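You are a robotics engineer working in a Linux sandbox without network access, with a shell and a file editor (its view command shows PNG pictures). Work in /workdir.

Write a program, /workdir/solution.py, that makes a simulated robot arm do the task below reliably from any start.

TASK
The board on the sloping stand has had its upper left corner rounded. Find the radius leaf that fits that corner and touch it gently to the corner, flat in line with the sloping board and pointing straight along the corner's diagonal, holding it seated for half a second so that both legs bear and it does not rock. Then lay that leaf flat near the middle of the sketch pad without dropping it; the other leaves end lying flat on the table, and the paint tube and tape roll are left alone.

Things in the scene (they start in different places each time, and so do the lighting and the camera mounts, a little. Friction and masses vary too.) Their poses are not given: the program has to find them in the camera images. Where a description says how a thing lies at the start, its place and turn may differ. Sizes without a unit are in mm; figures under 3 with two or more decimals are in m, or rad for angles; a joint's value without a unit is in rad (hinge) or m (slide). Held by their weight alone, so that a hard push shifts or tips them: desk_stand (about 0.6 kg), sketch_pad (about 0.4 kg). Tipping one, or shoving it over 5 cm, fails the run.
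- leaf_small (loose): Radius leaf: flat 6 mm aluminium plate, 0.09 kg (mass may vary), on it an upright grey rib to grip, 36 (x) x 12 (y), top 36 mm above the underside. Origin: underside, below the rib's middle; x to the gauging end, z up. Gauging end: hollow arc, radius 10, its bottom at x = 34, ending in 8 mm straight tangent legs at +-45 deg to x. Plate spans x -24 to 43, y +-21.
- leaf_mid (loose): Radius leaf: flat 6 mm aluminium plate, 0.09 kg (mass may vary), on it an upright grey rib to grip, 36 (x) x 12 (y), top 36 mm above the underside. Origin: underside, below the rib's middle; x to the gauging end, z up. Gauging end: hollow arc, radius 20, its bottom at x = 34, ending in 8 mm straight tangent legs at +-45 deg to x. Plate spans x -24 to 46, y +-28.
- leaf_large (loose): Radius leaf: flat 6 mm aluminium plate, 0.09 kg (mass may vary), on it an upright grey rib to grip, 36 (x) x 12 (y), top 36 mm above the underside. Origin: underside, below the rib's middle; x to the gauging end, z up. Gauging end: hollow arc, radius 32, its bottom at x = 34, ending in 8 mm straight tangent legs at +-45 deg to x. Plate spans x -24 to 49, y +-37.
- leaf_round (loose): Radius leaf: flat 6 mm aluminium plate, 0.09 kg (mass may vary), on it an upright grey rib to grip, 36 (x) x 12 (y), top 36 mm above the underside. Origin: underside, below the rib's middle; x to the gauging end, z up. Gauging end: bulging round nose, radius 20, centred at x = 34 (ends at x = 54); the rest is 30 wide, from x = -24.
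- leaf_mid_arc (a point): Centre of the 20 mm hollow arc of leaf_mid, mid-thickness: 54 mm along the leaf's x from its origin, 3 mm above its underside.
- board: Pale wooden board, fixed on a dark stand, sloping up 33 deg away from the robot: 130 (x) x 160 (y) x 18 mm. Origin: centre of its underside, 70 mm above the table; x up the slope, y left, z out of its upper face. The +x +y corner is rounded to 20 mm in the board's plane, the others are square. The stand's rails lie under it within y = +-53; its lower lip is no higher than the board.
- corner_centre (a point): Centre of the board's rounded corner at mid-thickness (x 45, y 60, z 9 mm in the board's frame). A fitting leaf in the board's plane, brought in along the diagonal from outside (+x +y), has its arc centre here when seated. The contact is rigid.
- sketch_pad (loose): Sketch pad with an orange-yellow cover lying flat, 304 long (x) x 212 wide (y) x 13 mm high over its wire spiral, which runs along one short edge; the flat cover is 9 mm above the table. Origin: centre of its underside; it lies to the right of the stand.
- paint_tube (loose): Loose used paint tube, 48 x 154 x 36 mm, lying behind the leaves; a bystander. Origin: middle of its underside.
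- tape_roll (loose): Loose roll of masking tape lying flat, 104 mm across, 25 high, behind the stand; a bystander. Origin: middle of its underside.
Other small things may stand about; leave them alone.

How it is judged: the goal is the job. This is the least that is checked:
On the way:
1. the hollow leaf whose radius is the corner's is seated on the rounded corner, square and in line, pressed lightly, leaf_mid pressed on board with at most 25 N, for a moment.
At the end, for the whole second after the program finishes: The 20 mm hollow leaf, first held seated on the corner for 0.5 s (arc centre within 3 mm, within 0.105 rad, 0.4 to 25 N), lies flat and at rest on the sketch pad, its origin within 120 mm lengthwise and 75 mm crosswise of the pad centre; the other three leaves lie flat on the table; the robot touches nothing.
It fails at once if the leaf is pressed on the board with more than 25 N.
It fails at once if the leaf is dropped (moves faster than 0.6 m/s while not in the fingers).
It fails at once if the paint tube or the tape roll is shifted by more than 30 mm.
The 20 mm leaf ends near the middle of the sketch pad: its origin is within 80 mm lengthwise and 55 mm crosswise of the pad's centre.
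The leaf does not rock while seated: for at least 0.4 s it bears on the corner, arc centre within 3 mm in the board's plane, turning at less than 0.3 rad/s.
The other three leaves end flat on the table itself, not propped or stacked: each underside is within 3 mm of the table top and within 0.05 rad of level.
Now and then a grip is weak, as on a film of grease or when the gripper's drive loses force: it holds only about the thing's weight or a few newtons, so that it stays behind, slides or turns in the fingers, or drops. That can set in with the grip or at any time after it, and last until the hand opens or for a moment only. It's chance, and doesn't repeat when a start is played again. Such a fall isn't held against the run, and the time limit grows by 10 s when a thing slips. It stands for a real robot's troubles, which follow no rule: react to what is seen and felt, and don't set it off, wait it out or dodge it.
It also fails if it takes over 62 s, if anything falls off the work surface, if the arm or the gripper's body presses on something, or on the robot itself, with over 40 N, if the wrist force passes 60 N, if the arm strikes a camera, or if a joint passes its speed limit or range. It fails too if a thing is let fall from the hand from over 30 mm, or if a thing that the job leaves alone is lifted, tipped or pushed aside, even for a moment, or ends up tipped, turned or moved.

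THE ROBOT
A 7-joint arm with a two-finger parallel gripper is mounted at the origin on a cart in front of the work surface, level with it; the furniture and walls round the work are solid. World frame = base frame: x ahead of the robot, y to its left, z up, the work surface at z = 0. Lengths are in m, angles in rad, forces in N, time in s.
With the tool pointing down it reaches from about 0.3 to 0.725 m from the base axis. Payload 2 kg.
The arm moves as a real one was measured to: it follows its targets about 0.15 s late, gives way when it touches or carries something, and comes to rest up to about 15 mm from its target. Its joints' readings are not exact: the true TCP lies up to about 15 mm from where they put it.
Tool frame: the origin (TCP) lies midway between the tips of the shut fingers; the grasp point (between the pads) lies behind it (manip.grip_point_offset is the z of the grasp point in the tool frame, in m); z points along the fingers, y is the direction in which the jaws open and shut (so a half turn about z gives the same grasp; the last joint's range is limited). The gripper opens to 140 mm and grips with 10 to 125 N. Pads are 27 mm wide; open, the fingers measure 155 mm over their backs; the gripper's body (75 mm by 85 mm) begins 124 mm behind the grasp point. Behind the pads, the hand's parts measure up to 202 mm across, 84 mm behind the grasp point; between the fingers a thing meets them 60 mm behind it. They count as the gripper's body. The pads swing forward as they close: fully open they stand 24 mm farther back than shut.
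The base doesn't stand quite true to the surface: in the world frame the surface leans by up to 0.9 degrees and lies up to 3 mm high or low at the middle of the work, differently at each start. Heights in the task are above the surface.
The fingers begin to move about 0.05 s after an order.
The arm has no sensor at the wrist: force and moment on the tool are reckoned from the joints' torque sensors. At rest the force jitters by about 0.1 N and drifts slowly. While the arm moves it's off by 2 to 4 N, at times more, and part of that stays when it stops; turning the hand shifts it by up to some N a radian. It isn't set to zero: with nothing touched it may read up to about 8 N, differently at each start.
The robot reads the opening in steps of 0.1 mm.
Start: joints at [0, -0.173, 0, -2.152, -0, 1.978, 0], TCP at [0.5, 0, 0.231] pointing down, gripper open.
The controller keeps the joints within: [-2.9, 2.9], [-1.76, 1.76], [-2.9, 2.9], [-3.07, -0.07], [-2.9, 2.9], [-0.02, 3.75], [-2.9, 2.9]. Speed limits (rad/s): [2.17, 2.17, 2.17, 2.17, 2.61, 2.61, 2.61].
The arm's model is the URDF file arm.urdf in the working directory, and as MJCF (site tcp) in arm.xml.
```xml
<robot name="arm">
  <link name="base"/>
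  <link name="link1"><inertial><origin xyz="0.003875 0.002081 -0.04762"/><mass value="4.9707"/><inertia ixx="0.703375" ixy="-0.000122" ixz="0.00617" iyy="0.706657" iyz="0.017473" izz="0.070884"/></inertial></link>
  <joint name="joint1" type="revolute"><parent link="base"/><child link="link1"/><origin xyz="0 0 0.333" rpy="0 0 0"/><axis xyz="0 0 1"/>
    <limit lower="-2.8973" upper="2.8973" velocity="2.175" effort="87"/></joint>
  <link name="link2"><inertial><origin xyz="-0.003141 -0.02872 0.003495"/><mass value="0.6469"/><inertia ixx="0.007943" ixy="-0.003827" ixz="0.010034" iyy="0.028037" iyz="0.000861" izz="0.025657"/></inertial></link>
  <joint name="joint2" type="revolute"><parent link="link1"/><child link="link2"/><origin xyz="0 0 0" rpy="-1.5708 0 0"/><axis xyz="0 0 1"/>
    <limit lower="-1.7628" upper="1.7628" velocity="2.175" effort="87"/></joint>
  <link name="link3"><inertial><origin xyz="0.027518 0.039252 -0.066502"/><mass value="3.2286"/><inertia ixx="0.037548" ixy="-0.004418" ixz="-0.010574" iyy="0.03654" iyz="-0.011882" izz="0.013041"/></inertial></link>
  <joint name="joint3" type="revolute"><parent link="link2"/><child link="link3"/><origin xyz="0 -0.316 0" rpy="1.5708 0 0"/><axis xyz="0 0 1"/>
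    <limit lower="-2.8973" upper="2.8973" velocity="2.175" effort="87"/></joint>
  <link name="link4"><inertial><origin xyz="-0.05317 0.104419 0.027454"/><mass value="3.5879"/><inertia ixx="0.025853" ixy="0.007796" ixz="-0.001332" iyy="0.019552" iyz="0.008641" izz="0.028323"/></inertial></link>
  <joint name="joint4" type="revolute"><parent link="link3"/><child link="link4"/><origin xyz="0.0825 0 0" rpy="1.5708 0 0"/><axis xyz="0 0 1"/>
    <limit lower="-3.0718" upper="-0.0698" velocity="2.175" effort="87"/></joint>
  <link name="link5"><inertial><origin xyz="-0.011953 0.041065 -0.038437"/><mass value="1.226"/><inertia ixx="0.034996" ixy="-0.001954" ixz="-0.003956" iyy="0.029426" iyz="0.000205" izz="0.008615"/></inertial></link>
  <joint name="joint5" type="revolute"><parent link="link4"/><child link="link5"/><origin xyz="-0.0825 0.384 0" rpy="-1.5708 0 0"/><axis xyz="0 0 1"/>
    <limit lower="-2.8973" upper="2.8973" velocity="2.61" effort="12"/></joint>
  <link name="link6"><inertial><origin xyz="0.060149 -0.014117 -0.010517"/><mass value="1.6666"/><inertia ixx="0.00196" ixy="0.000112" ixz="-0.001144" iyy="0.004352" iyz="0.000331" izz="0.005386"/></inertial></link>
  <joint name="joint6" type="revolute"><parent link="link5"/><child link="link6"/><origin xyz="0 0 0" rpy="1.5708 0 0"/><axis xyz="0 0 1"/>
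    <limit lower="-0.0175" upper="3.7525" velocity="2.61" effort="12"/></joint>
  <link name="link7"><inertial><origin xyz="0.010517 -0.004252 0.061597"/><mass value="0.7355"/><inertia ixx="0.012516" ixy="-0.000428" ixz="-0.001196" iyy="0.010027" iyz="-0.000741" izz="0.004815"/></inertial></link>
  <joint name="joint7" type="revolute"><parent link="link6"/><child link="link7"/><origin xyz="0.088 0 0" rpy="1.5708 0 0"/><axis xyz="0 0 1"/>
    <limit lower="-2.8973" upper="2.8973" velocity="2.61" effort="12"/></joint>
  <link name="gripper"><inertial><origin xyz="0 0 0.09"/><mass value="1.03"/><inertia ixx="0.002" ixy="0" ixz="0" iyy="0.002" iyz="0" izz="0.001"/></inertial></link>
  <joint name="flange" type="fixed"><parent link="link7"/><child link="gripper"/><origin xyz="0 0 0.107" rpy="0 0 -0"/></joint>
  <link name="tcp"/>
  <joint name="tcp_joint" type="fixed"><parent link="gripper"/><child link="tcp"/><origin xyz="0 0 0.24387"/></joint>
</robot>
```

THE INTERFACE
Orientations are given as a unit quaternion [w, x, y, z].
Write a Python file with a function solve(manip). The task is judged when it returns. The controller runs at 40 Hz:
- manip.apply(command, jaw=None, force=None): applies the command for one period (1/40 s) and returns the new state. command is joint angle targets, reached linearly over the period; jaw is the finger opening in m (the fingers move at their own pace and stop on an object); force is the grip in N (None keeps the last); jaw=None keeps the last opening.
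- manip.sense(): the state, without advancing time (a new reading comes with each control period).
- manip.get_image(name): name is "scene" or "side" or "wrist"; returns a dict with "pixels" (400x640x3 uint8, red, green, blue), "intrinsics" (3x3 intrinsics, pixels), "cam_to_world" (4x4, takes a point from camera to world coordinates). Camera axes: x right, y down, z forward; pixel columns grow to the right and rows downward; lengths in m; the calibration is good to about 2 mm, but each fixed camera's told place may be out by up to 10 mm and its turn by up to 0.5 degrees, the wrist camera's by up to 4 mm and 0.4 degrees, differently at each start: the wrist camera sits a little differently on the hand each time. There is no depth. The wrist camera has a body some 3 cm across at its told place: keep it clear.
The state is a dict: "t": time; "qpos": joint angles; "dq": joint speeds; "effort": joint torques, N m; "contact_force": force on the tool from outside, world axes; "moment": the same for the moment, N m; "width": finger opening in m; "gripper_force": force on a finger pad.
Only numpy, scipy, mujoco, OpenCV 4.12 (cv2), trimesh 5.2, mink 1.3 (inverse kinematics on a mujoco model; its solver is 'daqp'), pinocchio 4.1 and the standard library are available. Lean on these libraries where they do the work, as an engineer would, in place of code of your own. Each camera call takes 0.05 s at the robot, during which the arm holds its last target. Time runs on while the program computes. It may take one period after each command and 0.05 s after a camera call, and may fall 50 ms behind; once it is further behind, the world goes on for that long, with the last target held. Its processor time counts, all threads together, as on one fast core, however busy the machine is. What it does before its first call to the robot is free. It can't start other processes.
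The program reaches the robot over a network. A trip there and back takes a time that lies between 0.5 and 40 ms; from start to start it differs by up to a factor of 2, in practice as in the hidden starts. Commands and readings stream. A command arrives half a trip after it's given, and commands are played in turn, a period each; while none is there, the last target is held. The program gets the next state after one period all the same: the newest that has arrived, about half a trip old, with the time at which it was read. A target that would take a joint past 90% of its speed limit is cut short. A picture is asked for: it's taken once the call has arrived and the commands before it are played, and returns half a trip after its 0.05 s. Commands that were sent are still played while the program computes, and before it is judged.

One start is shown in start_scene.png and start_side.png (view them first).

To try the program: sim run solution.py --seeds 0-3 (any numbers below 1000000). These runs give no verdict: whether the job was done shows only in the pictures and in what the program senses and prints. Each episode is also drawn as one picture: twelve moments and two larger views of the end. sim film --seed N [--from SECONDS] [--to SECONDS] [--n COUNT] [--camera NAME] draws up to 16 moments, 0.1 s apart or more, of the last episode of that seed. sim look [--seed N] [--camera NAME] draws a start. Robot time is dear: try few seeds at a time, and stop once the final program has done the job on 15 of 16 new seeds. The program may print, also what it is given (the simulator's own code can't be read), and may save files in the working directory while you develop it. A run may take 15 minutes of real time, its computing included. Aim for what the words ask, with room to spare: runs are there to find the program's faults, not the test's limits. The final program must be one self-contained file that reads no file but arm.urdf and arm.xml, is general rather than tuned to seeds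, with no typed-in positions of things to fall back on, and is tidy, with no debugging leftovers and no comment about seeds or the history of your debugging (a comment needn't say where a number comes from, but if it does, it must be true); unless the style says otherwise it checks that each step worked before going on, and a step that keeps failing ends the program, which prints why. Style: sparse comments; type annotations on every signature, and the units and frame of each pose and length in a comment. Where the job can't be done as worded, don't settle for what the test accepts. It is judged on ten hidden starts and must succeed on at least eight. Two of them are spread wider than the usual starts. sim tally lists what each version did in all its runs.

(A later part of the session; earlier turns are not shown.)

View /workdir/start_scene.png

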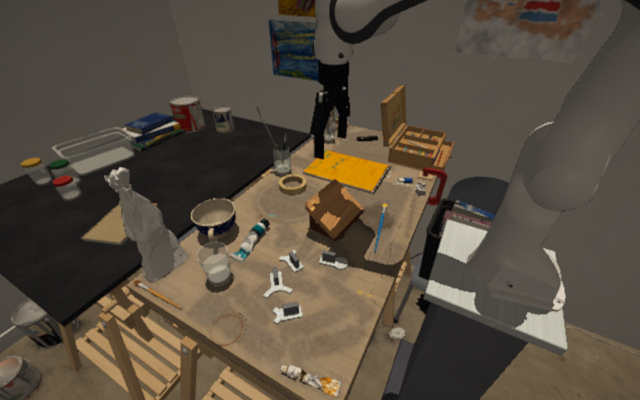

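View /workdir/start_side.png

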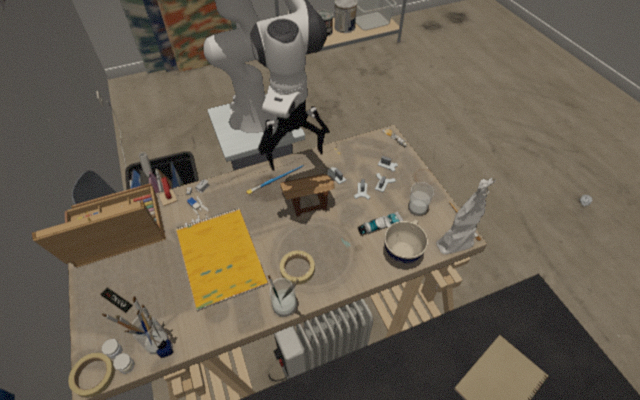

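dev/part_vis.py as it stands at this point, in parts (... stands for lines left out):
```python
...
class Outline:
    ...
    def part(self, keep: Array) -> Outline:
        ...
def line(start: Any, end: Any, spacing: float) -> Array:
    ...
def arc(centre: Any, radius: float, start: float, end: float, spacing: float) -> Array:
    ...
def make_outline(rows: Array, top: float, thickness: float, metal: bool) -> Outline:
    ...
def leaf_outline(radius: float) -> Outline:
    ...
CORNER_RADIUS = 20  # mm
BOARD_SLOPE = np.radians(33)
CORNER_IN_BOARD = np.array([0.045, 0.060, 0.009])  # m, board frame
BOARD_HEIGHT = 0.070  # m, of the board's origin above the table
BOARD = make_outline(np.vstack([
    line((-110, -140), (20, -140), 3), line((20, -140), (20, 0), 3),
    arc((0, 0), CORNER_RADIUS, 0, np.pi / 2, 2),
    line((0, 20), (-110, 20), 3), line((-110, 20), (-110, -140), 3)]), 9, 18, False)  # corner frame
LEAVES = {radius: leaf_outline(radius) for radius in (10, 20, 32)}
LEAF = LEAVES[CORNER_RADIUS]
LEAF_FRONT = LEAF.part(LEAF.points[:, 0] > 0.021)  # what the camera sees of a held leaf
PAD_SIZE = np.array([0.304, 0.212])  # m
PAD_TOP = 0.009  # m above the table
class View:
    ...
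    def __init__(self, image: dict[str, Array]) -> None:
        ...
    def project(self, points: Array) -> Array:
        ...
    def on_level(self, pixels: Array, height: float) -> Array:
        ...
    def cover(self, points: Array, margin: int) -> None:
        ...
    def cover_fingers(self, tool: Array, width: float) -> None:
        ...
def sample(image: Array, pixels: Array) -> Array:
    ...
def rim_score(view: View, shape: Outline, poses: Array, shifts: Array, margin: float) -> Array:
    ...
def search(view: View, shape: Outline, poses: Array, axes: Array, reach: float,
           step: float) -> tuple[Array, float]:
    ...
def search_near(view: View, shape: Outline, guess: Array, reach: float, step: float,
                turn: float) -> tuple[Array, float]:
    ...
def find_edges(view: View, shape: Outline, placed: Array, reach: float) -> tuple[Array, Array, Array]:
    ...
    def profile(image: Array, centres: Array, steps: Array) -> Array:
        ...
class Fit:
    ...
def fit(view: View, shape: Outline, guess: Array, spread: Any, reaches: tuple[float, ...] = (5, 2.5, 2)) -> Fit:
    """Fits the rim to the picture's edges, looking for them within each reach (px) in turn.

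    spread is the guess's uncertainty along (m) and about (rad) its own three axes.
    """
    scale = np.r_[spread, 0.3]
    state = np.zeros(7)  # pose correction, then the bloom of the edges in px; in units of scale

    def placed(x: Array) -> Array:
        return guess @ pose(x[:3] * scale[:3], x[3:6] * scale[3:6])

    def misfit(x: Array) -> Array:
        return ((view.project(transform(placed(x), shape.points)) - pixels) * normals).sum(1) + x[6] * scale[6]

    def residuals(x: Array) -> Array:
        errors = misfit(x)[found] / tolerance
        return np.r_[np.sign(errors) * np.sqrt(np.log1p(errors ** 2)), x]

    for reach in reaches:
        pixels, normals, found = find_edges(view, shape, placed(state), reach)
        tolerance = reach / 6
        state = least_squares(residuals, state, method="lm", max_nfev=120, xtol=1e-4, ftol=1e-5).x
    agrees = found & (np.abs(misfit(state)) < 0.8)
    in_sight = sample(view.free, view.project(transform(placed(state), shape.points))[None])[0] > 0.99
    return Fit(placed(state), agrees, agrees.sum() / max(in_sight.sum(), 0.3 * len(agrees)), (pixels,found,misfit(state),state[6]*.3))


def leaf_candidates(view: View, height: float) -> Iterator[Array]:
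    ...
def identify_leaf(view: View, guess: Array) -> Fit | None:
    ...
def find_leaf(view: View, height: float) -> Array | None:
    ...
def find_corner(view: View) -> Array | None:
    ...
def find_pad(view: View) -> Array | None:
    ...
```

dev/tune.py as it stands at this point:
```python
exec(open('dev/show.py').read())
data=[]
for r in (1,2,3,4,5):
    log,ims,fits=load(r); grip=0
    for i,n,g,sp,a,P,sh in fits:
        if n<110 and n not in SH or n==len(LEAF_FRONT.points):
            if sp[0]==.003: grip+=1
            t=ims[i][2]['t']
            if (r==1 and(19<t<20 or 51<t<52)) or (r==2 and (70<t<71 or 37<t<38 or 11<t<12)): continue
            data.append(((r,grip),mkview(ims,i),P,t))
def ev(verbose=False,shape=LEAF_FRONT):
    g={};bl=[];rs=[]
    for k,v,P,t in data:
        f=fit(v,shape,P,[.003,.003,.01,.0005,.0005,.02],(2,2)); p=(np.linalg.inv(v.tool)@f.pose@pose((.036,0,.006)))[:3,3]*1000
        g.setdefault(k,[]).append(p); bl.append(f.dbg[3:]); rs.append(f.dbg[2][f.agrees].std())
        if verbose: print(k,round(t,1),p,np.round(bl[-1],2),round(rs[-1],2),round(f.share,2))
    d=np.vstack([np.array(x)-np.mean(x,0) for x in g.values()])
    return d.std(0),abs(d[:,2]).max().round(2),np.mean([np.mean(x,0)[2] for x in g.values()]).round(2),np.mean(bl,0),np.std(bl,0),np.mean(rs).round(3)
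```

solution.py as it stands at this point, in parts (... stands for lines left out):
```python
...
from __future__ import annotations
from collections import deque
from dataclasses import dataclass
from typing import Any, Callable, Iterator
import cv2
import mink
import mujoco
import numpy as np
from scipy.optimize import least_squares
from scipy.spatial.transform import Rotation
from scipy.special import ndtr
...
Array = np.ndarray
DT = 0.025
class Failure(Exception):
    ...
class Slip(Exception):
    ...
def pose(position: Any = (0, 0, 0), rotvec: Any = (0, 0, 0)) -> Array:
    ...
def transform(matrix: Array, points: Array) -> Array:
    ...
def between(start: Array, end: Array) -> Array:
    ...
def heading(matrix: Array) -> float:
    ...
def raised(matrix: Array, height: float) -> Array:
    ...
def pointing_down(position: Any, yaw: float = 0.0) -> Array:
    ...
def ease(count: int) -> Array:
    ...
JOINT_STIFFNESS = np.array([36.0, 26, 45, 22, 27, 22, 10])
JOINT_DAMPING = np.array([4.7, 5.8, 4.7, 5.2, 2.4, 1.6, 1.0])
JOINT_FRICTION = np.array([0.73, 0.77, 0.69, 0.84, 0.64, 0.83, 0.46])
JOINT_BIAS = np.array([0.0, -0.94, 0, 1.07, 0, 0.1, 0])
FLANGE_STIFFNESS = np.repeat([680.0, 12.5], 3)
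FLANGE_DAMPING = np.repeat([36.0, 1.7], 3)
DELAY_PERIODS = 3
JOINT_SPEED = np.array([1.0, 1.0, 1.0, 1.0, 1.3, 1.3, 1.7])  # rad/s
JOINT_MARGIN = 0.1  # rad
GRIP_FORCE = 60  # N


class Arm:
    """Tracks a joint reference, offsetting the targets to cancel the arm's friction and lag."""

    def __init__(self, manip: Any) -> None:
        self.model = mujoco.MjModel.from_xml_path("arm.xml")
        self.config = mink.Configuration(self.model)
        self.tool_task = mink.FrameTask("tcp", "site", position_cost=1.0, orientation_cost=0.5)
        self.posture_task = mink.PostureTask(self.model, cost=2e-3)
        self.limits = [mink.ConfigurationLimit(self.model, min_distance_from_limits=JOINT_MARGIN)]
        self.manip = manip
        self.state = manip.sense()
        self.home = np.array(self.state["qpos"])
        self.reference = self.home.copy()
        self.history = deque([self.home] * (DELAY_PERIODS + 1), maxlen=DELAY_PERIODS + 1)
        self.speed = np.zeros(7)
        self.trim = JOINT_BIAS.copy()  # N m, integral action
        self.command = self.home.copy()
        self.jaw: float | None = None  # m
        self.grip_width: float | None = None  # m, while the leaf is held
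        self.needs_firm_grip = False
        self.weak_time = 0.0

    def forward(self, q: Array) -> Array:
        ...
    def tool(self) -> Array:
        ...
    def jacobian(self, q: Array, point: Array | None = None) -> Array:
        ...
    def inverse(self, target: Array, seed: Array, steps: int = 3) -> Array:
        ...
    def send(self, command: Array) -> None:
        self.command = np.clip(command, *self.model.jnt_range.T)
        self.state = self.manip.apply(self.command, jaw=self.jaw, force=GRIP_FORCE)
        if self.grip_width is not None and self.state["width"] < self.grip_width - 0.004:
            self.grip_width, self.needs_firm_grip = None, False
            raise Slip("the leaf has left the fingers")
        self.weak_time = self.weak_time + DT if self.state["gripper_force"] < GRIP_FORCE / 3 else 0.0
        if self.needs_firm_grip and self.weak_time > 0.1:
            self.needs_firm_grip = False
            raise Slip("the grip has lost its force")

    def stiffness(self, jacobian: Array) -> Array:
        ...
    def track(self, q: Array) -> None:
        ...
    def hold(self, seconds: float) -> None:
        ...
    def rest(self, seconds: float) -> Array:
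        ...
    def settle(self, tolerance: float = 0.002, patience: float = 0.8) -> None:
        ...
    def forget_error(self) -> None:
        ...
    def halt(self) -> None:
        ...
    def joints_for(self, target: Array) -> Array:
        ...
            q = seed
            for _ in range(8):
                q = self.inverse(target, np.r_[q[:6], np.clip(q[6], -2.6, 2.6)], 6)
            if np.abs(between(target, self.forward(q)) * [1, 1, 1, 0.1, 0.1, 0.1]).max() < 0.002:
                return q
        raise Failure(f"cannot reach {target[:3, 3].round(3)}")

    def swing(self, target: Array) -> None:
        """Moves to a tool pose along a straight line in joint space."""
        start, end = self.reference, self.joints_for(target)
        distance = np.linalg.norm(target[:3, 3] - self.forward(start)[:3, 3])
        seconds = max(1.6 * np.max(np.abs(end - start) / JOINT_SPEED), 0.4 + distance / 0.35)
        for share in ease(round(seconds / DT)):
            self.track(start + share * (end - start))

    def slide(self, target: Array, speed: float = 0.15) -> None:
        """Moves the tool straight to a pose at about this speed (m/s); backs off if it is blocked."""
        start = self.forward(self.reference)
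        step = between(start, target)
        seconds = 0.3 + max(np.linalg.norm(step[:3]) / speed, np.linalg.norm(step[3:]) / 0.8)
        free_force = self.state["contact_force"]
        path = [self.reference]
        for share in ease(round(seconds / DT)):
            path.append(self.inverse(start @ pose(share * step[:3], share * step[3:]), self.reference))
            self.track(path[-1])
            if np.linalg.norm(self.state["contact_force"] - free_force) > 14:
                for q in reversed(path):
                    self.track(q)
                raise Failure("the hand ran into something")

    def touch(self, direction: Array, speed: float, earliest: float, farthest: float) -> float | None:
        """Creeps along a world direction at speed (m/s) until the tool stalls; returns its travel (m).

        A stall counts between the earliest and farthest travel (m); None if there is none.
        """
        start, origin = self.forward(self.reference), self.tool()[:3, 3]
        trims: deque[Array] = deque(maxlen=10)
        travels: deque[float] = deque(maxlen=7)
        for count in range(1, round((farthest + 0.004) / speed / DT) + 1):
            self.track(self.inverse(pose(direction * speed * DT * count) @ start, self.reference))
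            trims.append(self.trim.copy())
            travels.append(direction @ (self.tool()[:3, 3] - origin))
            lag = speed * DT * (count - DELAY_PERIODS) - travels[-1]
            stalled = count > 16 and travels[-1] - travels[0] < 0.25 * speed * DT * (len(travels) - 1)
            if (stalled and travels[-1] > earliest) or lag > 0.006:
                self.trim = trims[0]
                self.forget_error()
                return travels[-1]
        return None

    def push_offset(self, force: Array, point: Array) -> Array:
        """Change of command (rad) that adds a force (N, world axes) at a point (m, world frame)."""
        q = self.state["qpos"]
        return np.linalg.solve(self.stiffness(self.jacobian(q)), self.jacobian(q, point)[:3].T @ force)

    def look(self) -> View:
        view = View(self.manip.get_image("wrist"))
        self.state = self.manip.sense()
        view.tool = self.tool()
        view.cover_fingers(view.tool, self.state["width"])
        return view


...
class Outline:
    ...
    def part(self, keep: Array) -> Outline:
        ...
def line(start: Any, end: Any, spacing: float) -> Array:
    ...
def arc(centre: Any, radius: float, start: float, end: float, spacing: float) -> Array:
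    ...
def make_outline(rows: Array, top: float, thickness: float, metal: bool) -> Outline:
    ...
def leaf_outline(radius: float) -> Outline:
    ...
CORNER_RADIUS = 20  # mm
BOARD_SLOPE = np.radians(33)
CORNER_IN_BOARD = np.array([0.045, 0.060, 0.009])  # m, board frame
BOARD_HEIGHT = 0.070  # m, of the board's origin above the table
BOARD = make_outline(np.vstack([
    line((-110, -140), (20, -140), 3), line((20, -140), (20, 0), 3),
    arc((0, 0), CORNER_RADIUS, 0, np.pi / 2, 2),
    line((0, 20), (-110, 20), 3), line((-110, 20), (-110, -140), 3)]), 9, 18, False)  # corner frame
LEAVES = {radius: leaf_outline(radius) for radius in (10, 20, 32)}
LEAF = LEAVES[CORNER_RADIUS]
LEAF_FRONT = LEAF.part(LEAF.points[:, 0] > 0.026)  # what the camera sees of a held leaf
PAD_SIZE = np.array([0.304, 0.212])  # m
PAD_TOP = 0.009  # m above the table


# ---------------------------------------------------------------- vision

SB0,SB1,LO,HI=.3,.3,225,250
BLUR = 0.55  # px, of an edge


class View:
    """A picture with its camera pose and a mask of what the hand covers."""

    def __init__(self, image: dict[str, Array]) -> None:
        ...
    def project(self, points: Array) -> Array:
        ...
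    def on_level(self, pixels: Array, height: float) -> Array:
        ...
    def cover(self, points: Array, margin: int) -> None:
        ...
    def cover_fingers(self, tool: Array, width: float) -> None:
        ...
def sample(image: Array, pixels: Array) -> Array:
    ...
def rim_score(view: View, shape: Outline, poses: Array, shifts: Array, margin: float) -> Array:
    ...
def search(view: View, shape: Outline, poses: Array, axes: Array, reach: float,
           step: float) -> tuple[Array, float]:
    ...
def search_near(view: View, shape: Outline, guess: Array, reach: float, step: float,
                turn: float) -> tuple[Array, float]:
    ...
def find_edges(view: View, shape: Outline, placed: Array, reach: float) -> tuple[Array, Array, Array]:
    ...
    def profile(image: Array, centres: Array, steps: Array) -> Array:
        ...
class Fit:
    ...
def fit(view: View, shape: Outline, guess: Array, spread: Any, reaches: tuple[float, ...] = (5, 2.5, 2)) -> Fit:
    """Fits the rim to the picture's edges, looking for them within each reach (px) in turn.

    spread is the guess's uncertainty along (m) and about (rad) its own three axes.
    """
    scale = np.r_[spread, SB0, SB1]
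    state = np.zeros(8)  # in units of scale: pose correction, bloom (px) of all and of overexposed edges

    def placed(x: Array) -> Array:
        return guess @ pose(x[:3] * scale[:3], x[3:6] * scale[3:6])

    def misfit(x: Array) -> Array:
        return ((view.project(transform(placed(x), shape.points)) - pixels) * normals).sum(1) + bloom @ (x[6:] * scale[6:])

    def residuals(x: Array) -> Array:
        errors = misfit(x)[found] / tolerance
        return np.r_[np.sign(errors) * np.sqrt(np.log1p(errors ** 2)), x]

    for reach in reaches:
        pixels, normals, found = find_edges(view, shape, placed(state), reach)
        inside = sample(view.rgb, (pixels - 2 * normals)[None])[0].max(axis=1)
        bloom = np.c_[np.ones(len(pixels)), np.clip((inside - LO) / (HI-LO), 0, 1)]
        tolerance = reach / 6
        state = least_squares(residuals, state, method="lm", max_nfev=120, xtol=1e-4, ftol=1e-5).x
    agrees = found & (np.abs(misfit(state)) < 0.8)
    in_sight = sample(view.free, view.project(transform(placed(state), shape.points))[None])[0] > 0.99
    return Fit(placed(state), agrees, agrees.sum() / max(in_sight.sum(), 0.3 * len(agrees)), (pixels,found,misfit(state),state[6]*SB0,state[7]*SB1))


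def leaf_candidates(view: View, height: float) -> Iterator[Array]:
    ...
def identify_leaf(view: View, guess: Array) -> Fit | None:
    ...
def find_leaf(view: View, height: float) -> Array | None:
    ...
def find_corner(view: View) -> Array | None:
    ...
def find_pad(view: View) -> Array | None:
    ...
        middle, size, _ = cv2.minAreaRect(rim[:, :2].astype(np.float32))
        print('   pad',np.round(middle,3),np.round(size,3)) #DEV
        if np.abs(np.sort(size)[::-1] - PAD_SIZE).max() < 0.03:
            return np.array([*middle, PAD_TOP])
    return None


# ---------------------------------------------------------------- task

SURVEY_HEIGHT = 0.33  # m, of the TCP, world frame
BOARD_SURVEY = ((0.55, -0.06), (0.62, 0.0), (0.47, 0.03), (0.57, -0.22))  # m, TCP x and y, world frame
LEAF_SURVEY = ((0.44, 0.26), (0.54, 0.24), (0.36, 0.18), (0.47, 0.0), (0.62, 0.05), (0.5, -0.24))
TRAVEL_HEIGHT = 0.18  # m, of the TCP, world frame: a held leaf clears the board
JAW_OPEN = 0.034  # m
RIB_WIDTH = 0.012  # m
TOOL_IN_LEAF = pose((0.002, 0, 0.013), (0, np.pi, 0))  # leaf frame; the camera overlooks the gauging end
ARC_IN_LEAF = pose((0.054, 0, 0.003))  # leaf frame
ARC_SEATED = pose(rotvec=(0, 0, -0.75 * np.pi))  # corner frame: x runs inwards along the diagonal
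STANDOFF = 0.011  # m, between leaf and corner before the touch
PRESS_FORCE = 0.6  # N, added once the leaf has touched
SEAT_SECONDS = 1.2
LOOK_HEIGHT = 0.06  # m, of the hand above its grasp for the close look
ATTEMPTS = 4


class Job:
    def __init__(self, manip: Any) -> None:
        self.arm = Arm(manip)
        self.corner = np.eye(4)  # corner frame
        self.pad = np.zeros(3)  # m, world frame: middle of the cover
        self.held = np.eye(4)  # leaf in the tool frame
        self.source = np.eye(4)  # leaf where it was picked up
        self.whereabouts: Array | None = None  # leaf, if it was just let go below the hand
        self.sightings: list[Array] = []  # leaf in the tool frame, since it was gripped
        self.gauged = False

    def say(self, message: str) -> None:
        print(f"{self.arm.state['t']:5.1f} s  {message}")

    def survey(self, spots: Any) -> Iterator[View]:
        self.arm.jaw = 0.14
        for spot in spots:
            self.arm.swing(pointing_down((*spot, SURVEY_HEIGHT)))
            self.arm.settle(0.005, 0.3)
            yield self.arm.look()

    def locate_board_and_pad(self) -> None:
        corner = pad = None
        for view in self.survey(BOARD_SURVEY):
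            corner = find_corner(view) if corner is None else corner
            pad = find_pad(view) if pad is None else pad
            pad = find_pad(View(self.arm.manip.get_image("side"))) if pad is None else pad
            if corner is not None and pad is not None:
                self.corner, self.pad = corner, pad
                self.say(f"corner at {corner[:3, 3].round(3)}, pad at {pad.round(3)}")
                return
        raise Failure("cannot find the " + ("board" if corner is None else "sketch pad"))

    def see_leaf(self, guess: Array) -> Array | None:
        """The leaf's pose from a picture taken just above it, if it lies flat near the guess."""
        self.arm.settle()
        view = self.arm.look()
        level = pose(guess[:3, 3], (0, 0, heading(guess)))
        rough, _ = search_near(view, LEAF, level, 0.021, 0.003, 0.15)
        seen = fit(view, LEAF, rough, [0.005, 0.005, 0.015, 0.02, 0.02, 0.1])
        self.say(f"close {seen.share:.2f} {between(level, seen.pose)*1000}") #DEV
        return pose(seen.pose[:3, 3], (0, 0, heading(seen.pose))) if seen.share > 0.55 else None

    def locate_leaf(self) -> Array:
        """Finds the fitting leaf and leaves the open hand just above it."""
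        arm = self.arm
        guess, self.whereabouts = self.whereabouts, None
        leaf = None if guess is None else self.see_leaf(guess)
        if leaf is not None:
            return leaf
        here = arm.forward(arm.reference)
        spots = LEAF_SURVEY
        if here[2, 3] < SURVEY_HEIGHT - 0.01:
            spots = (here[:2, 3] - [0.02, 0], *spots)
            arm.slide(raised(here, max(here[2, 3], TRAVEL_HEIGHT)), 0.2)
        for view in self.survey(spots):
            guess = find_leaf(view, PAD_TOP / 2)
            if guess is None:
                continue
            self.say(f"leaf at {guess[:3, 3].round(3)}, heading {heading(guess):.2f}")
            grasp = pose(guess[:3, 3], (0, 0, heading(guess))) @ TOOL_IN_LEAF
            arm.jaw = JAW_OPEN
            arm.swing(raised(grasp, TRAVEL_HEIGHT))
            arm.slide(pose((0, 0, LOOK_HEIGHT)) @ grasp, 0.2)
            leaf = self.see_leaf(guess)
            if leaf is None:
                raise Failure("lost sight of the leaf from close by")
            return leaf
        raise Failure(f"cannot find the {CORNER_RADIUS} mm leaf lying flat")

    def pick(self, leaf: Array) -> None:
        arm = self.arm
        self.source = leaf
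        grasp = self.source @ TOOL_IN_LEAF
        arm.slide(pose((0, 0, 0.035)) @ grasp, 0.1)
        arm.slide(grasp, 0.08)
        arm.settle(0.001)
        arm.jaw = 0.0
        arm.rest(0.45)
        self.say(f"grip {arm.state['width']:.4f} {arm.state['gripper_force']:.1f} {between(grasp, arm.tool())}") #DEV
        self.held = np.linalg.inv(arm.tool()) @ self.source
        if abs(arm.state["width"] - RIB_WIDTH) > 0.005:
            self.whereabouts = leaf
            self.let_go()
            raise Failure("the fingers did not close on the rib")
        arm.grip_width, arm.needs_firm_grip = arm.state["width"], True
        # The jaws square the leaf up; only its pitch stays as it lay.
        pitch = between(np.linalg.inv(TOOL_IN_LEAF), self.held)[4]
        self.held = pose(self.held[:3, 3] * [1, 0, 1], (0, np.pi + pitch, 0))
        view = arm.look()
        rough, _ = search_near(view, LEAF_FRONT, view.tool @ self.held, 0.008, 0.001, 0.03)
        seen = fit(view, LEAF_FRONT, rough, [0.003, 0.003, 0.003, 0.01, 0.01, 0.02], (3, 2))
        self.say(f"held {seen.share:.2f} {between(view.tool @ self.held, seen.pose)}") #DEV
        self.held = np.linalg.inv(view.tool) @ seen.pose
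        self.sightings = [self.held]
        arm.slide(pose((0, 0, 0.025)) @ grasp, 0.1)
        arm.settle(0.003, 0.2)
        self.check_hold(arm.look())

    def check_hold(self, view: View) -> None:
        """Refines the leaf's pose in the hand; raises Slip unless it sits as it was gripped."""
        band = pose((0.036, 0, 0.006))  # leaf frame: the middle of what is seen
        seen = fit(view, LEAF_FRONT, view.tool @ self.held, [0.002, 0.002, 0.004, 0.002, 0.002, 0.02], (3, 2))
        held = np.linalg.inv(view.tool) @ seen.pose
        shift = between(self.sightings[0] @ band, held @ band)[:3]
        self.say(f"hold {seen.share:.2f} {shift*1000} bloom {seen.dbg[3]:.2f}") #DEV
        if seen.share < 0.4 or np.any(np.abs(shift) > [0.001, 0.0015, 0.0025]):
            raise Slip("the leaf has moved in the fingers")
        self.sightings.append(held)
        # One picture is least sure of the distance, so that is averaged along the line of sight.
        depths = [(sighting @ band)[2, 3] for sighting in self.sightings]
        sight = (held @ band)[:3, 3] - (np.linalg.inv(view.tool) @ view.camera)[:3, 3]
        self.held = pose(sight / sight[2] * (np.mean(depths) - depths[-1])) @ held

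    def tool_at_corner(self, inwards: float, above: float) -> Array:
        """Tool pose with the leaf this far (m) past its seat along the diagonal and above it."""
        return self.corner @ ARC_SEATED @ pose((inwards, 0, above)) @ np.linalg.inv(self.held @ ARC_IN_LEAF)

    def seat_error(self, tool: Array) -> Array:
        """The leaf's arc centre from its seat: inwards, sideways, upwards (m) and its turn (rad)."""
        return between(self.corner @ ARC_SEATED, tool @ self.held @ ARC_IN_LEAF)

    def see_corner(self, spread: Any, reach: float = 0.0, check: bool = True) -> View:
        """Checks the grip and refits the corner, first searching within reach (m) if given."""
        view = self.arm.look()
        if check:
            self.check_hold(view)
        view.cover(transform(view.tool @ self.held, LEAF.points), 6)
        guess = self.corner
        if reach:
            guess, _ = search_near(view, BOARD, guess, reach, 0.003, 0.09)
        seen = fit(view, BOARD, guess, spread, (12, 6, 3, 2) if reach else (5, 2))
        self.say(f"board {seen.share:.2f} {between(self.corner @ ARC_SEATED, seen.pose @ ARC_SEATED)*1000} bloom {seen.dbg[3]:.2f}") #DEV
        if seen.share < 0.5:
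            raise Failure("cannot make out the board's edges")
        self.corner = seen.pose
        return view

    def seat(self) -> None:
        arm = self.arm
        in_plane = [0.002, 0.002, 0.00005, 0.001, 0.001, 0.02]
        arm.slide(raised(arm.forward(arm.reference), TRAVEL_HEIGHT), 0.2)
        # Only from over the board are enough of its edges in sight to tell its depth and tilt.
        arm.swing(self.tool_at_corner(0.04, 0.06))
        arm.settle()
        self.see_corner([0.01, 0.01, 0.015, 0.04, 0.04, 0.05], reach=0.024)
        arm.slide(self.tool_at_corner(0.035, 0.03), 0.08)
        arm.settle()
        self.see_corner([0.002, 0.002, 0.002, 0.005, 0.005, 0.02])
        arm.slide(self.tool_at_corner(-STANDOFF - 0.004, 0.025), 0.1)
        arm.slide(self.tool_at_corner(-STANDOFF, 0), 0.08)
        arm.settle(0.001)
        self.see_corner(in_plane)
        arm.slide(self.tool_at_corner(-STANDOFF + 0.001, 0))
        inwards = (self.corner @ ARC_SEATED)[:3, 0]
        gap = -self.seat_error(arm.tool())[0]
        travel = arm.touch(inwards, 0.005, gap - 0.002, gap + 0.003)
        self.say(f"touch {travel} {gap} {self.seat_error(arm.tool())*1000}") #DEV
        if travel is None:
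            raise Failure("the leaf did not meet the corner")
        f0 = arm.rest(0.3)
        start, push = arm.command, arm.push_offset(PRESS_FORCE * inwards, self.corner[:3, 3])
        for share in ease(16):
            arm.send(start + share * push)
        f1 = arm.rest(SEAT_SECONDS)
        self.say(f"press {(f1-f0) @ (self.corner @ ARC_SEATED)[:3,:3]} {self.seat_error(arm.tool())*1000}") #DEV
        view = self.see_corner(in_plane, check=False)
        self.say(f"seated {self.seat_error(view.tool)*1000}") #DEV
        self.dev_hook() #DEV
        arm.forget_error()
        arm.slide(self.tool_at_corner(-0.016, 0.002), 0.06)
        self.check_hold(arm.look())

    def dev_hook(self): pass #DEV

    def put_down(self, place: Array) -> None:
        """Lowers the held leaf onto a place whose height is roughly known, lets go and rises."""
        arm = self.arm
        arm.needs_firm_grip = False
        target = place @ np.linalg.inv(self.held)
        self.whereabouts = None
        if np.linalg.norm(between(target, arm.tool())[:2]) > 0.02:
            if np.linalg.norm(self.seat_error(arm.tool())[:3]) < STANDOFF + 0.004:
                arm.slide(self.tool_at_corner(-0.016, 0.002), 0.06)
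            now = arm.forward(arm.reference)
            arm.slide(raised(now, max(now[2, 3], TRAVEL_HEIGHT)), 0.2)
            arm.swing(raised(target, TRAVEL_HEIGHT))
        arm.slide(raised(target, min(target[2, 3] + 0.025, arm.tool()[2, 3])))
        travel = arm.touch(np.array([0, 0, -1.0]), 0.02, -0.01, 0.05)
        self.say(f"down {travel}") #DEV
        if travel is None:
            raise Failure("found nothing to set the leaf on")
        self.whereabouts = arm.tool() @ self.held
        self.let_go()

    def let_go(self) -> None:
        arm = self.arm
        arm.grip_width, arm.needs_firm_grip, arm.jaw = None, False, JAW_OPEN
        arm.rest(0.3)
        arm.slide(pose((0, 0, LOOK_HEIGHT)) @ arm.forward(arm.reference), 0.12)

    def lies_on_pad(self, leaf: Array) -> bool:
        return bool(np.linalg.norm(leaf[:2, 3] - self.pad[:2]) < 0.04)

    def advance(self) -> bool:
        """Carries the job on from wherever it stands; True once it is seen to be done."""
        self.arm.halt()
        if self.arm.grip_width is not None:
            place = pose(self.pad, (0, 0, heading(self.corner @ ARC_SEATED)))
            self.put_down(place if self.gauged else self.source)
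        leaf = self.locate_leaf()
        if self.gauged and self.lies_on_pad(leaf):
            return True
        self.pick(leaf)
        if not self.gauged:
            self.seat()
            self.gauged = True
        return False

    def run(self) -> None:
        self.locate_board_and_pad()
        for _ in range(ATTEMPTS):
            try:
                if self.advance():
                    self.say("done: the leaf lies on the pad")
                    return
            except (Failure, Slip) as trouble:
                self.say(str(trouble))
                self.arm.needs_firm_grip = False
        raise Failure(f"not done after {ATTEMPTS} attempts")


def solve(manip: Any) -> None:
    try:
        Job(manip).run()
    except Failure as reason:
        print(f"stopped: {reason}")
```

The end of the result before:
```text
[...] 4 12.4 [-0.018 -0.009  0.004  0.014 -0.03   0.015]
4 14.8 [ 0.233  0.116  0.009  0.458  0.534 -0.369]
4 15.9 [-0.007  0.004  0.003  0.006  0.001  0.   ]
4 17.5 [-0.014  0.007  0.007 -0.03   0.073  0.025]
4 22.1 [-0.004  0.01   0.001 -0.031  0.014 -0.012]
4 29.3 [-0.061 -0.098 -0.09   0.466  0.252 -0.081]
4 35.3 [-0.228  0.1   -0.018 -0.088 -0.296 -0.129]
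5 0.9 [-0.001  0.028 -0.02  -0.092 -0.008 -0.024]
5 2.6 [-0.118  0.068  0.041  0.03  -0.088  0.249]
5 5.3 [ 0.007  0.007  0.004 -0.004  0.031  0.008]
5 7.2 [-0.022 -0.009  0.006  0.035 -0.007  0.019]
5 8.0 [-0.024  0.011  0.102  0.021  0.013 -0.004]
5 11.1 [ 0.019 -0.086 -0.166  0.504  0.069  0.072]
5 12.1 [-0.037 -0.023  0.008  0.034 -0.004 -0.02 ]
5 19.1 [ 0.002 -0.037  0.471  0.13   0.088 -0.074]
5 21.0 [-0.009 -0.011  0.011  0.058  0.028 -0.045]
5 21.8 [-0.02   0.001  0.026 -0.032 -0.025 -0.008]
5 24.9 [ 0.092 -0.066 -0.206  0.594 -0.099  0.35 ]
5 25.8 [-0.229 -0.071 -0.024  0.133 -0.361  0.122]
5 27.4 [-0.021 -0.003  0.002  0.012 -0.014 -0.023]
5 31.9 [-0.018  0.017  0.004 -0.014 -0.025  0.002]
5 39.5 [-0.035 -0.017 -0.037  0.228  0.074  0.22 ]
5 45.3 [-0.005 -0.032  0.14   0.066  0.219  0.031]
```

```bash
cd /workdir; python - <<'E'
exec(open('dev/ed.py').read())
sub(("SB0,SB1,LO,HI=.3,.3,225,250\nBLUR = 0.55","BLUR = 0.52"),
("    scale = np.r_[spread, SB0, SB1]\n    state = np.zeros(8)  # in units of scale: pose correction, bloom (px) of all and of overexposed edges",
 "    scale = np.r_[spread, 0.3]\n    state = np.zeros(7)  # in units of scale: pose correction, then how far overexposed edges bloom (px)"),
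("bloom @ (x[6:] * scale[6:])","glare * x[6] * scale[6]"),
("bloom = np.c_[np.ones(len(pixels)), np.clip((inside - LO) / (HI-LO), 0, 1)]","glare = np.clip((inside - 180) / 75, 0, 1)"),
("state[6]*SB0,state[7]*SB1","state[6]*.3"),
("PAD_SIZE =","LEAF_SEATED = LEAF_FRONT.part(((np.array([0.054, 0, 0]) - LEAF_FRONT.points) * LEAF_FRONT.normals).sum(1) < 0)\nPAD_SIZE ="),
("        view.tool = self.tool()\n","""        if self.mount is None:
            self.mount = np.linalg.inv(self.tool()) @ view.camera
        view.tool = view.camera @ np.linalg.inv(self.mount)
"""),
("        self.weak_time = 0.0\n","        self.weak_time = 0.0\n        self.mount: Array | None = None  # wrist camera in the tool frame\n"),
)
block("    def swing(","    def slide(",'''    def swing_time(self, end: Array) -> float:
        distance = np.linalg.norm(self.forward(end)[:3, 3] - self.forward(self.reference)[:3, 3])
        return max(1.6 * np.max(np.abs(end - self.reference) / JOINT_SPEED), 0.4 + distance / 0.35)

    def swing(self, target: Array) -> None:
        """Moves to a tool pose along a straight line in joint space."""
        start, end = self.reference, self.joints_for(target)
        for share in ease(round(self.swing_time(end) / DT)):
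            self.track(start + share * (end - start))

''')
block("    def touch(","    def push_offset(",'''    def touch(self, direction: Array, speed: float, earliest: float, farthest: float) -> bool:
        """Creeps along a world direction at speed (m/s); True if the tool stalls on something.

        Before the earliest travel (m) only a clear blockage counts; it gives up at the farthest (m).
        """
        start, origin = self.forward(self.reference), self.tool()[:3, 3]
        trims = deque([self.trim.copy()], maxlen=10)
        travels = deque([0.0], maxlen=7)
        count, stalled = 0, False
        while not stalled and travels[-1] < farthest:
            count += 1
            self.track(self.inverse(pose(direction * speed * DT * count) @ start, self.reference))
            trims.append(self.trim.copy())
            travels.append(direction @ (self.tool()[:3, 3] - origin))
            lag = speed * DT * (count - DELAY_PERIODS) - travels[-1]
            slowed = count > 16 and travels[-1] - travels[0] < 0.25 * speed * DT * (len(travels) - 1)
            stalled = (slowed and travels[-1] > earliest) or lag > 0.002 + 0.2 * speed
        self.trim = trims[0]
        self.forget_error()
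        return stalled

''')
block("# ---------------------------------------------------------------- task",None,'''# ---------------------------------------------------------------- task

# Places to look from, tried in turn: TCP x and y (m, world frame), at SURVEY_HEIGHT.
BOARD_SURVEY = ((0.55, -0.06), (0.63, -0.02), (0.47, 0.03), (0.57, -0.22))
LEAF_SURVEY = ((0.44, 0.26), (0.55, 0.22), (0.36, 0.15), (0.45, -0.05), (0.63, 0.0), (0.52, -0.24))
SURVEY_HEIGHT = 0.33  # m, of the TCP, world frame
TRAVEL_HEIGHT = 0.18  # m, of the TCP, world frame: a held leaf clears the board
LOOK_HEIGHT = 0.06  # m, of the hand above its grasp for the close look
JAW_OPEN = 0.034  # m
RIB_WIDTH = 0.012  # m
TOOL_IN_LEAF = pose((0.002, 0, 0.013), (0, np.pi, 0))  # leaf frame; the camera overlooks the gauging end
ARC_IN_LEAF = pose((0.054, 0, 0.003))  # leaf frame
BAND_IN_LEAF = pose((0.036, 0, 0.006))  # leaf frame: the middle of LEAF_FRONT
ARC_SEATED = pose(rotvec=(0, 0, -0.75 * np.pi))  # corner frame: x runs inwards along the diagonal
STANDOFF = 0.011  # m, between leaf and corner before the touch
PRESS_FORCE = 0.7  # N, added once the leaf has touched; the stand slides at a few N
SEAT_SECONDS = 1.2
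MAX_SETBACKS = 5


def levelled(leaf: Array) -> Array:
    return pose(leaf[:3, 3], (0, 0, heading(leaf)))


class Job:
    def __init__(self, manip: Any) -> None:
        self.arm = Arm(manip)
        self.corner = np.eye(4)  # corner frame
        self.pad = np.zeros(3)  # m, world frame: middle of the cover
        self.source = np.eye(4)  # leaf where it was picked up
        self.released: Array | None = None  # leaf, if it has just been let go below the hand
        self.held = np.eye(4)  # leaf in the tool frame
        self.sightings: list[Array] = []  # leaf in the tool frame, as seen since it was gripped
        self.slipped = False
        self.gauged = False

    def say(self, message: str) -> None:
        print(f"{self.arm.state['t']:5.1f} s  {message}")

    def survey(self, spots: Any) -> Iterator[View]:
        self.arm.jaw = 0.14
        for spot in spots:
            self.arm.swing(pointing_down((*spot, SURVEY_HEIGHT)))
            self.arm.settle(0.005, 0.3)
            yield self.arm.look()

    def locate_board_and_pad(self) -> None:
        corner = pad = None
        for view in self.survey(BOARD_SURVEY):
            if corner is None:
                corner = find_corner(view)
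            if pad is None:
                pad = find_pad(view)
            if pad is None:
                pad = find_pad(View(self.arm.manip.get_image("side")))
            if corner is not None and pad is not None:
                self.corner, self.pad = corner, pad
                self.say(f"corner at {corner[:3, 3].round(3)}, pad at {pad.round(3)}")
                return
        raise Failure("cannot find the " + ("board" if corner is None else "sketch pad"))

    def see_leaf(self, guess: Array) -> Array | None:
        """The leaf's pose from a picture taken just above it, if it lies flat near the guess."""
        self.arm.settle()
        view = self.arm.look()
        rough, _ = search_near(view, LEAF, levelled(guess), 0.027, 0.003, 0.18)
        seen = fit(view, LEAF, rough, [0.005, 0.005, 0.015, 0.02, 0.02, 0.1])
        self.say(f"close {seen.share:.2f} {between(levelled(guess), seen.pose)*1000}") #DEV
        return levelled(seen.pose) if seen.share > 0.55 else None

    def locate_leaf(self) -> Array:
        """Finds the fitting leaf and leaves the open hand just above it."""
        arm = self.arm
        guess, self.released = self.released, None
        leaf = None if guess is None else self.see_leaf(guess)
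        if leaf is not None:
            return leaf
        spots = LEAF_SURVEY
        if self.sightings:
            spots = (np.clip(arm.tool()[:2, 3] - [0.02, 0], [0.35, -0.4], [0.63, 0.4]), *spots)
        self.rise()
        for view in self.survey(spots):
            guess = find_leaf(view, PAD_TOP / 2)
            if guess is None:
                continue
            self.say(f"{CORNER_RADIUS} mm leaf at {guess[:3, 3].round(3)}, heading {heading(guess):.2f}")
            grasp = levelled(guess) @ TOOL_IN_LEAF
            arm.jaw = JAW_OPEN
            arm.swing(raised(grasp, TRAVEL_HEIGHT))
            arm.slide(pose((0, 0, LOOK_HEIGHT)) @ grasp, 0.2)
            leaf = self.see_leaf(guess)
            if leaf is None:
                raise Failure("lost sight of the leaf from close by")
            return leaf
        raise Failure(f"cannot find the {CORNER_RADIUS} mm leaf lying flat")

    def pick(self, leaf: Array) -> None:
        arm = self.arm
        self.source, self.slipped = leaf, False
        grasp = leaf @ TOOL_IN_LEAF
        arm.slide(pose((0, 0, 0.035)) @ grasp, 0.1)
        arm.slide(grasp, 0.08)
        arm.settle(0.001)
        arm.jaw = 0.0
        arm.rest(0.4)
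        # The jaws centre the leaf and square it up; only its pitch stays as it lay.
        lying = np.linalg.inv(arm.tool()) @ leaf
        pitch = between(np.linalg.inv(TOOL_IN_LEAF), lying)[4]
        view = arm.look()
        expected = view.tool @ pose(lying[:3, 3] * [1, 0, 1], (0, np.pi + pitch, 0))
        rough, _ = search_near(view, LEAF_FRONT, expected, 0.008, 0.001, 0.03)
        seen = fit(view, LEAF_FRONT, rough, [0.003, 0.003, 0.003, 0.005, 0.005, 0.02], (3, 2))
        self.say(f"held {seen.share:.2f} {between(expected, seen.pose)*1000} w {arm.state['width']:.4f} f {arm.state['gripper_force']:.0f}") #DEV
        firm = abs(arm.state["width"] - RIB_WIDTH) < 0.005 and arm.state["gripper_force"] > WEAK_GRIP
        if not firm or seen.share < 0.5:
            self.let_go(leaf)
            raise Failure("the fingers did not close firmly on the rib")
        self.held = np.linalg.inv(view.tool) @ seen.pose
        self.sightings = [self.held]
        arm.grip_width, arm.needs_firm_grip = arm.state["width"], True
        arm.slide(pose((0, 0, 0.025)) @ grasp, 0.1)
        arm.settle(0.003, 0.2)
        self.check_hold(arm.look(), LEAF_FRONT)

    def check_hold(self, view: View, shape: Outline) -> None:
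        """Refines the leaf's pose in the hand; raises Slip unless it sits as it was gripped."""
        seen = fit(view, shape, view.tool @ self.held, [0.002, 0.002, 0.004, 0.002, 0.002, 0.02], (3, 2))
        held = np.linalg.inv(view.tool) @ seen.pose
        shift = between(self.sightings[0] @ BAND_IN_LEAF, held @ BAND_IN_LEAF)[:3]
        self.say(f"hold {seen.share:.2f} {shift*1000} bloom {seen.dbg[3]:.2f}") #DEV
        if seen.share < 0.4 or np.any(np.abs(shift) > [0.001, 0.0015, 0.0025]):
            raise Slip("the leaf has moved in the fingers")
        self.sightings.append(held)
        # One picture is least sure of the distance, so that is averaged along the line of sight.
        depths = [(sighting @ BAND_IN_LEAF)[2, 3] for sighting in self.sightings]
        sight = (held @ BAND_IN_LEAF)[:3, 3] - self.arm.mount[:3, 3]
        self.held = pose(sight / sight[2] * (np.mean(depths) - depths[-1])) @ held

    def tool_at_corner(self, inwards: float, above: float) -> Array:
        """Tool pose with the leaf this far (m) past its seat along the diagonal and above it."""
        return self.corner @ ARC_SEATED @ pose((inwards, 0, above)) @ np.linalg.inv(self.held @ ARC_IN_LEAF)

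    def seat_error(self, tool: Array) -> Array:
        """The leaf's arc centre from its seat: inwards, sideways, upwards (m) and its turn (rad)."""
        return between(self.corner @ ARC_SEATED, tool @ self.held @ ARC_IN_LEAF)

    def see_corner(self, spread: Any, reach: float = 0.0, leaf: Outline = LEAF_FRONT) -> View:
        """Checks the grip and refits the corner, first searching within reach (m) if given."""
        view = self.arm.look()
        self.check_hold(view, leaf)
        view.cover(transform(view.tool @ self.held, LEAF.points), 6)
        guess = self.corner
        if reach:
            guess, _ = search_near(view, BOARD, guess, reach, 0.003, 0.09)
        seen = fit(view, BOARD, guess, spread, (12, 6, 3, 2) if reach else (5, 2))
        self.say(f"board {seen.share:.2f} {between(self.corner @ ARC_SEATED, seen.pose @ ARC_SEATED)*1000} edges {[int(seen.agrees[BOARD.normals[:,:2]@n>.99].sum()) for n in ((1,0),(0,1),(-1,0),(0,-1))]} slope {np.arccos(seen.pose[2, 2]) - BOARD_SLOPE:.3f}") #DEV
        if seen.share < 0.5 or abs(np.arccos(seen.pose[2, 2]) - BOARD_SLOPE) > 0.08:
            raise Failure("cannot make out the board's edges")
        self.corner = seen.pose
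        return view

    def rise(self) -> None:
        """Backs off the corner if the leaf is at it, and climbs to travelling height."""
        arm = self.arm
        inwards, sideways, upwards = self.seat_error(arm.tool())[:3]
        if self.sightings and inwards > -0.008 and abs(sideways) < 0.02 and abs(upwards) < 0.012:
            arm.slide(self.tool_at_corner(-0.012, 0), 0.06)
        now = arm.forward(arm.reference)
        if now[2, 3] < TRAVEL_HEIGHT - 0.005:
            arm.slide(raised(now, TRAVEL_HEIGHT), 0.2)

    def seat(self) -> None:
        arm = self.arm
        in_plane = [0.002, 0.002, 0.00005, 0.0005, 0.0005, 0.02]
        self.rise()
        # Only from over the board are enough of its edges in sight to tell its depth and tilt.
        arm.swing(self.tool_at_corner(0.04, 0.06))
        arm.settle()
        self.see_corner([0.01, 0.01, 0.015, 0.04, 0.04, 0.05], reach=0.033)
        arm.slide(self.tool_at_corner(0.035, 0.03), 0.1)
        arm.settle()
        self.see_corner([0.002, 0.002, 0.001, 0.003, 0.003, 0.02])
        arm.slide(self.tool_at_corner(-STANDOFF - 0.004, 0.025), 0.12)
        arm.slide(self.tool_at_corner(-STANDOFF, 0), 0.08)
        arm.settle(0.001)
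        self.see_corner(in_plane)
        arm.slide(self.tool_at_corner(-STANDOFF + 0.001, 0))

        inwards = (self.corner @ ARC_SEATED)[:3, 0]
        gap = -self.seat_error(arm.tool())[0]
        st = \\
        arm.touch(inwards, 0.005, gap - 0.001, gap + 0.0015)
        self.say(f"touch {st} {self.seat_error(arm.tool())*1000}") #DEV
        touching = arm.rest(0.3)
        start, push = arm.command, arm.push_offset(PRESS_FORCE * inwards, self.corner[:3, 3])
        for share in ease(12):
            arm.send(start + share * push)
        arm.rest(0.2)
        before = arm.tool()
        felt = (touching - arm.rest(SEAT_SECONDS)) @ inwards
        rocked = np.linalg.norm(between(before, arm.tool())[3:])
        c0 = self.corner #DEV
        error = self.seat_error(self.see_corner(in_plane, leaf=LEAF_SEATED).tool)
        self.say(f"SEATED {error*1000} felt {felt:.2f} rocked {rocked:.4f} stand {np.linalg.norm(between(c0,self.corner)[:2])*1000:.2f}") #DEV
        arm.forget_error()
        offset, turn = np.linalg.norm(error[:3]), np.linalg.norm(error[3:])
        if abs(error[0]) > 0.0008 or offset > 0.0018 or turn > 0.05 or rocked > 0.02:
            raise Failure(f"the leaf is not seated: {offset * 1000:.1f} mm and {turn:.3f} rad out")
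        self.say(f"seated within {offset * 1000:.1f} mm and {turn:.3f} rad; the press added {felt:.1f} N")
        self.gauged = True

    def put_down(self) -> None:
        """Lays the leaf on the pad; before the gauging, back where it lay if that is quicker."""
        arm = self.arm
        arm.needs_firm_grip = False
        places = [pose(self.pad, (0, 0, heading(self.corner @ ARC_SEATED)))] + ([] if self.gauged else [self.source])
        target = min((place @ np.linalg.inv(self.held) for place in places),
                     key=lambda tool: arm.swing_time(arm.joints_for(raised(tool, TRAVEL_HEIGHT))))
        if np.abs(between(target, arm.tool())[[0, 1, 5]] * [1, 1, 0.2]).max() > 0.02:
            self.rise()
            arm.swing(raised(target, TRAVEL_HEIGHT))
        arm.slide(raised(target, min(target[2, 3] + 0.028, arm.tool()[2, 3])), 0.2)
        z = arm.tool()[2,3] #DEV
        if not arm.touch(np.array([0, 0, -1.0]), 0.02, -0.01, 0.05):
            raise Failure("found nothing to set the leaf on")
        self.say(f"down {z - arm.tool()[2,3]:.4f}") #DEV
        leaf = arm.tool() @ self.held
        arm.slide(pose((0, 0, 0.0007)) @ arm.tool())
        self.let_go(leaf)

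    def let_go(self, leaf: Array) -> None:
        arm = self.arm
        arm.grip_width, arm.needs_firm_grip, arm.jaw = None, False, JAW_OPEN
        self.released = leaf
        arm.rest(0.3)
        arm.slide(pose((0, 0, LOOK_HEIGHT)) @ arm.forward(arm.reference), 0.12)

    def advance(self) -> bool:
        """Takes the next step from wherever the job stands; True once it is seen to be done."""
        self.arm.halt()
        if self.arm.grip_width is None:
            leaf = self.locate_leaf()
            if self.gauged and np.linalg.norm(leaf[:2, 3] - self.pad[:2]) < 0.035:
                return True
            self.pick(leaf)
        elif self.gauged or self.slipped:
            self.put_down()
        else:
            self.seat()
        return False

    def run(self) -> None:
        self.locate_board_and_pad()
        setbacks = 0
        while setbacks < MAX_SETBACKS:
            try:
                if self.advance():
                    self.say("done: the leaf lies on the pad")
                    return
            except (Failure, Slip) as trouble:
                self.say(str(trouble))
                self.slipped |= isinstance(trouble, Slip)
                self.arm.needs_firm_grip &= not self.slipped
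                setbacks += 1
        raise Failure(f"{setbacks} setbacks, as listed above")


def solve(manip: Any) -> None:
    try:
        Job(manip).run()
    except Failure as reason:
        print(f"stopped: {reason}")
''')
sub(("GRIP_FORCE = 60  # N\n","GRIP_FORCE = 60  # N\nWEAK_GRIP = 20  # N\n"),("GRIP_FORCE / 3","WEAK_GRIP"))
E
cat >> dev/rec.py <<'E'
_pick=S.Job.pick
def pick(self,leaf):
    B=np.vstack([S.transform(self.corner,S.BOARD.points-[0,0,d]) for d in (0,.018)]); p=S.transform(np.linalg.inv(leaf@S.TOOL_IN_LEAF),B)
    half=np.interp(-p[:,2],[0,.065,.085,.185],[.025,.038,.049,.07]); hx=np.interp(-p[:,2],[0,.06,.085,.14,.15],[.014,.014,.02,.02,.043])
    print('   CLEAR %.3f'%np.hypot(np.maximum(abs(p[:,1])-half,0),np.maximum(abs(p[:,0])-hx,0)).min()); _pick(self,leaf)
S.Job.pick=pick
E
python - <<'E'
exec(open('dev/show.py').read())
import time
arm.home=np.array([0,-.173,0,-2.152,0,1.978,0]); worst=[]
sv=arm.joints_for(pointing_down((.44,.26,.33)))
for x,y in((.3,.1),(.32,.35),(.45,.25),(.56,.4),(.55,.1),(.55,-.3),(.7,.1)):
  r=[]
  for h in np.arange(-3.1,3.2,.1):
    g=pose((x,y,0),(0,0,h))@TOOL_IN_LEAF
    try: q=arm.joints_for(raised(g,.18))
    except Failure as e: print('fail',x,y,h); continue
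    qq=q
    for z in np.linspace(.18,0,30): qq=arm.inverse(raised(g,z),qq)
    e=abs(between(raised(g,0),arm.forward(qq))).max()
    T=pose(rotvec=(0,-.576,0))@pointing_down((0,0,0),.8); T[:3,3]=[.5,.05,.165]; qs=arm.joints_for(T)
    path=np.array([arm.forward(q+u*(qs-q))[:3,3] for u in np.linspace(0,1,20)])
    line=path[0]+np.linspace(0,1,20)[:,None]*(path[-1]-path[0])
    r.append([e,abs(q[6]),abs(qq[6]),abs(q[2]),abs(q[4]),-path[:,2].min(),np.linalg.norm(path-line,axis=1).max()])
  print(x,y,np.max(r,0))
for x,y in((.43,.1),(.5,-.05),(.76,.1),(.8,-.05)):
  for yaw in(-.4,0,.4):
    T=pose(rotvec=(0,0,yaw))@pose(rotvec=(0,-.576,0))@pointing_down((0,0,0),.785); T[:3,3]=[x,y,.12]; print(x,y,yaw,arm.joints_for(T))
E
```

```text
0.3 0.1 [ 0.003  2.669  2.675  0.636  0.515 -0.158  0.04 ]
0.32 0.35 [ 0.     2.774  2.792  1.164  0.573 -0.16   0.089]
0.45 0.25 [ 0.     2.787  2.761  1.361  0.648 -0.16   0.102]
0.56 0.4 [ 0.     2.751  2.715  2.017  0.743 -0.107  0.218]
0.55 0.1 [ 0.     2.789  2.756  1.712  0.645 -0.16   0.112]
0.55 -0.3 [ 0.     2.771  2.707  1.992  0.7   -0.144  0.195]
0.7 0.1 [ 0.     2.751  2.714  1.129  0.74  -0.121  0.095]
0.43 0.1 -0.4 [ 0.445 -0.482 -0.055 -2.902 -1.004  2.633  0.853]
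0.43 0.1 0 [ 1.133 -0.968 -1.024 -2.968 -1.59   2.316  0.574]
0.43 0.1 0.4 [-0.605 -0.918  1.008 -2.972  1.571  2.422 -2.061]
0.5 -0.05 -0.4 [-0.419 -0.344  0.29  -2.862 -0.799  3.064  0.279]
0.5 -0.05 0 [ 0.062 -0.328 -0.068 -2.92   0.571  3.173 -1.37 ]
0.5 -0.05 0.4 [ 0.237 -0.339 -0.409 -2.801  0.821  2.904 -2.134]
0.76 0.1 -0.4 [ 0.354  0.4   -0.166 -1.915 -0.654  2.711  0.377]
0.76 0.1 0 [ 0.257  0.357 -0.131 -2.058 -0.218  2.979 -0.432]
0.76 0.1 0.4 [-0.043  0.366  0.171 -2.019  0.457  2.911 -1.503]
0.8 -0.05 -0.4 [ 0.151  0.465 -0.198 -1.861 -0.415  2.83  -0.025]
0.8 -0.05 0 [-0.099  0.442  0.038 -1.925  0.107  2.94  -0.953]
0.8 -0.05 0.4 [-0.271  0.481  0.168 -1.807  0.542  2.732 -1.777]
```

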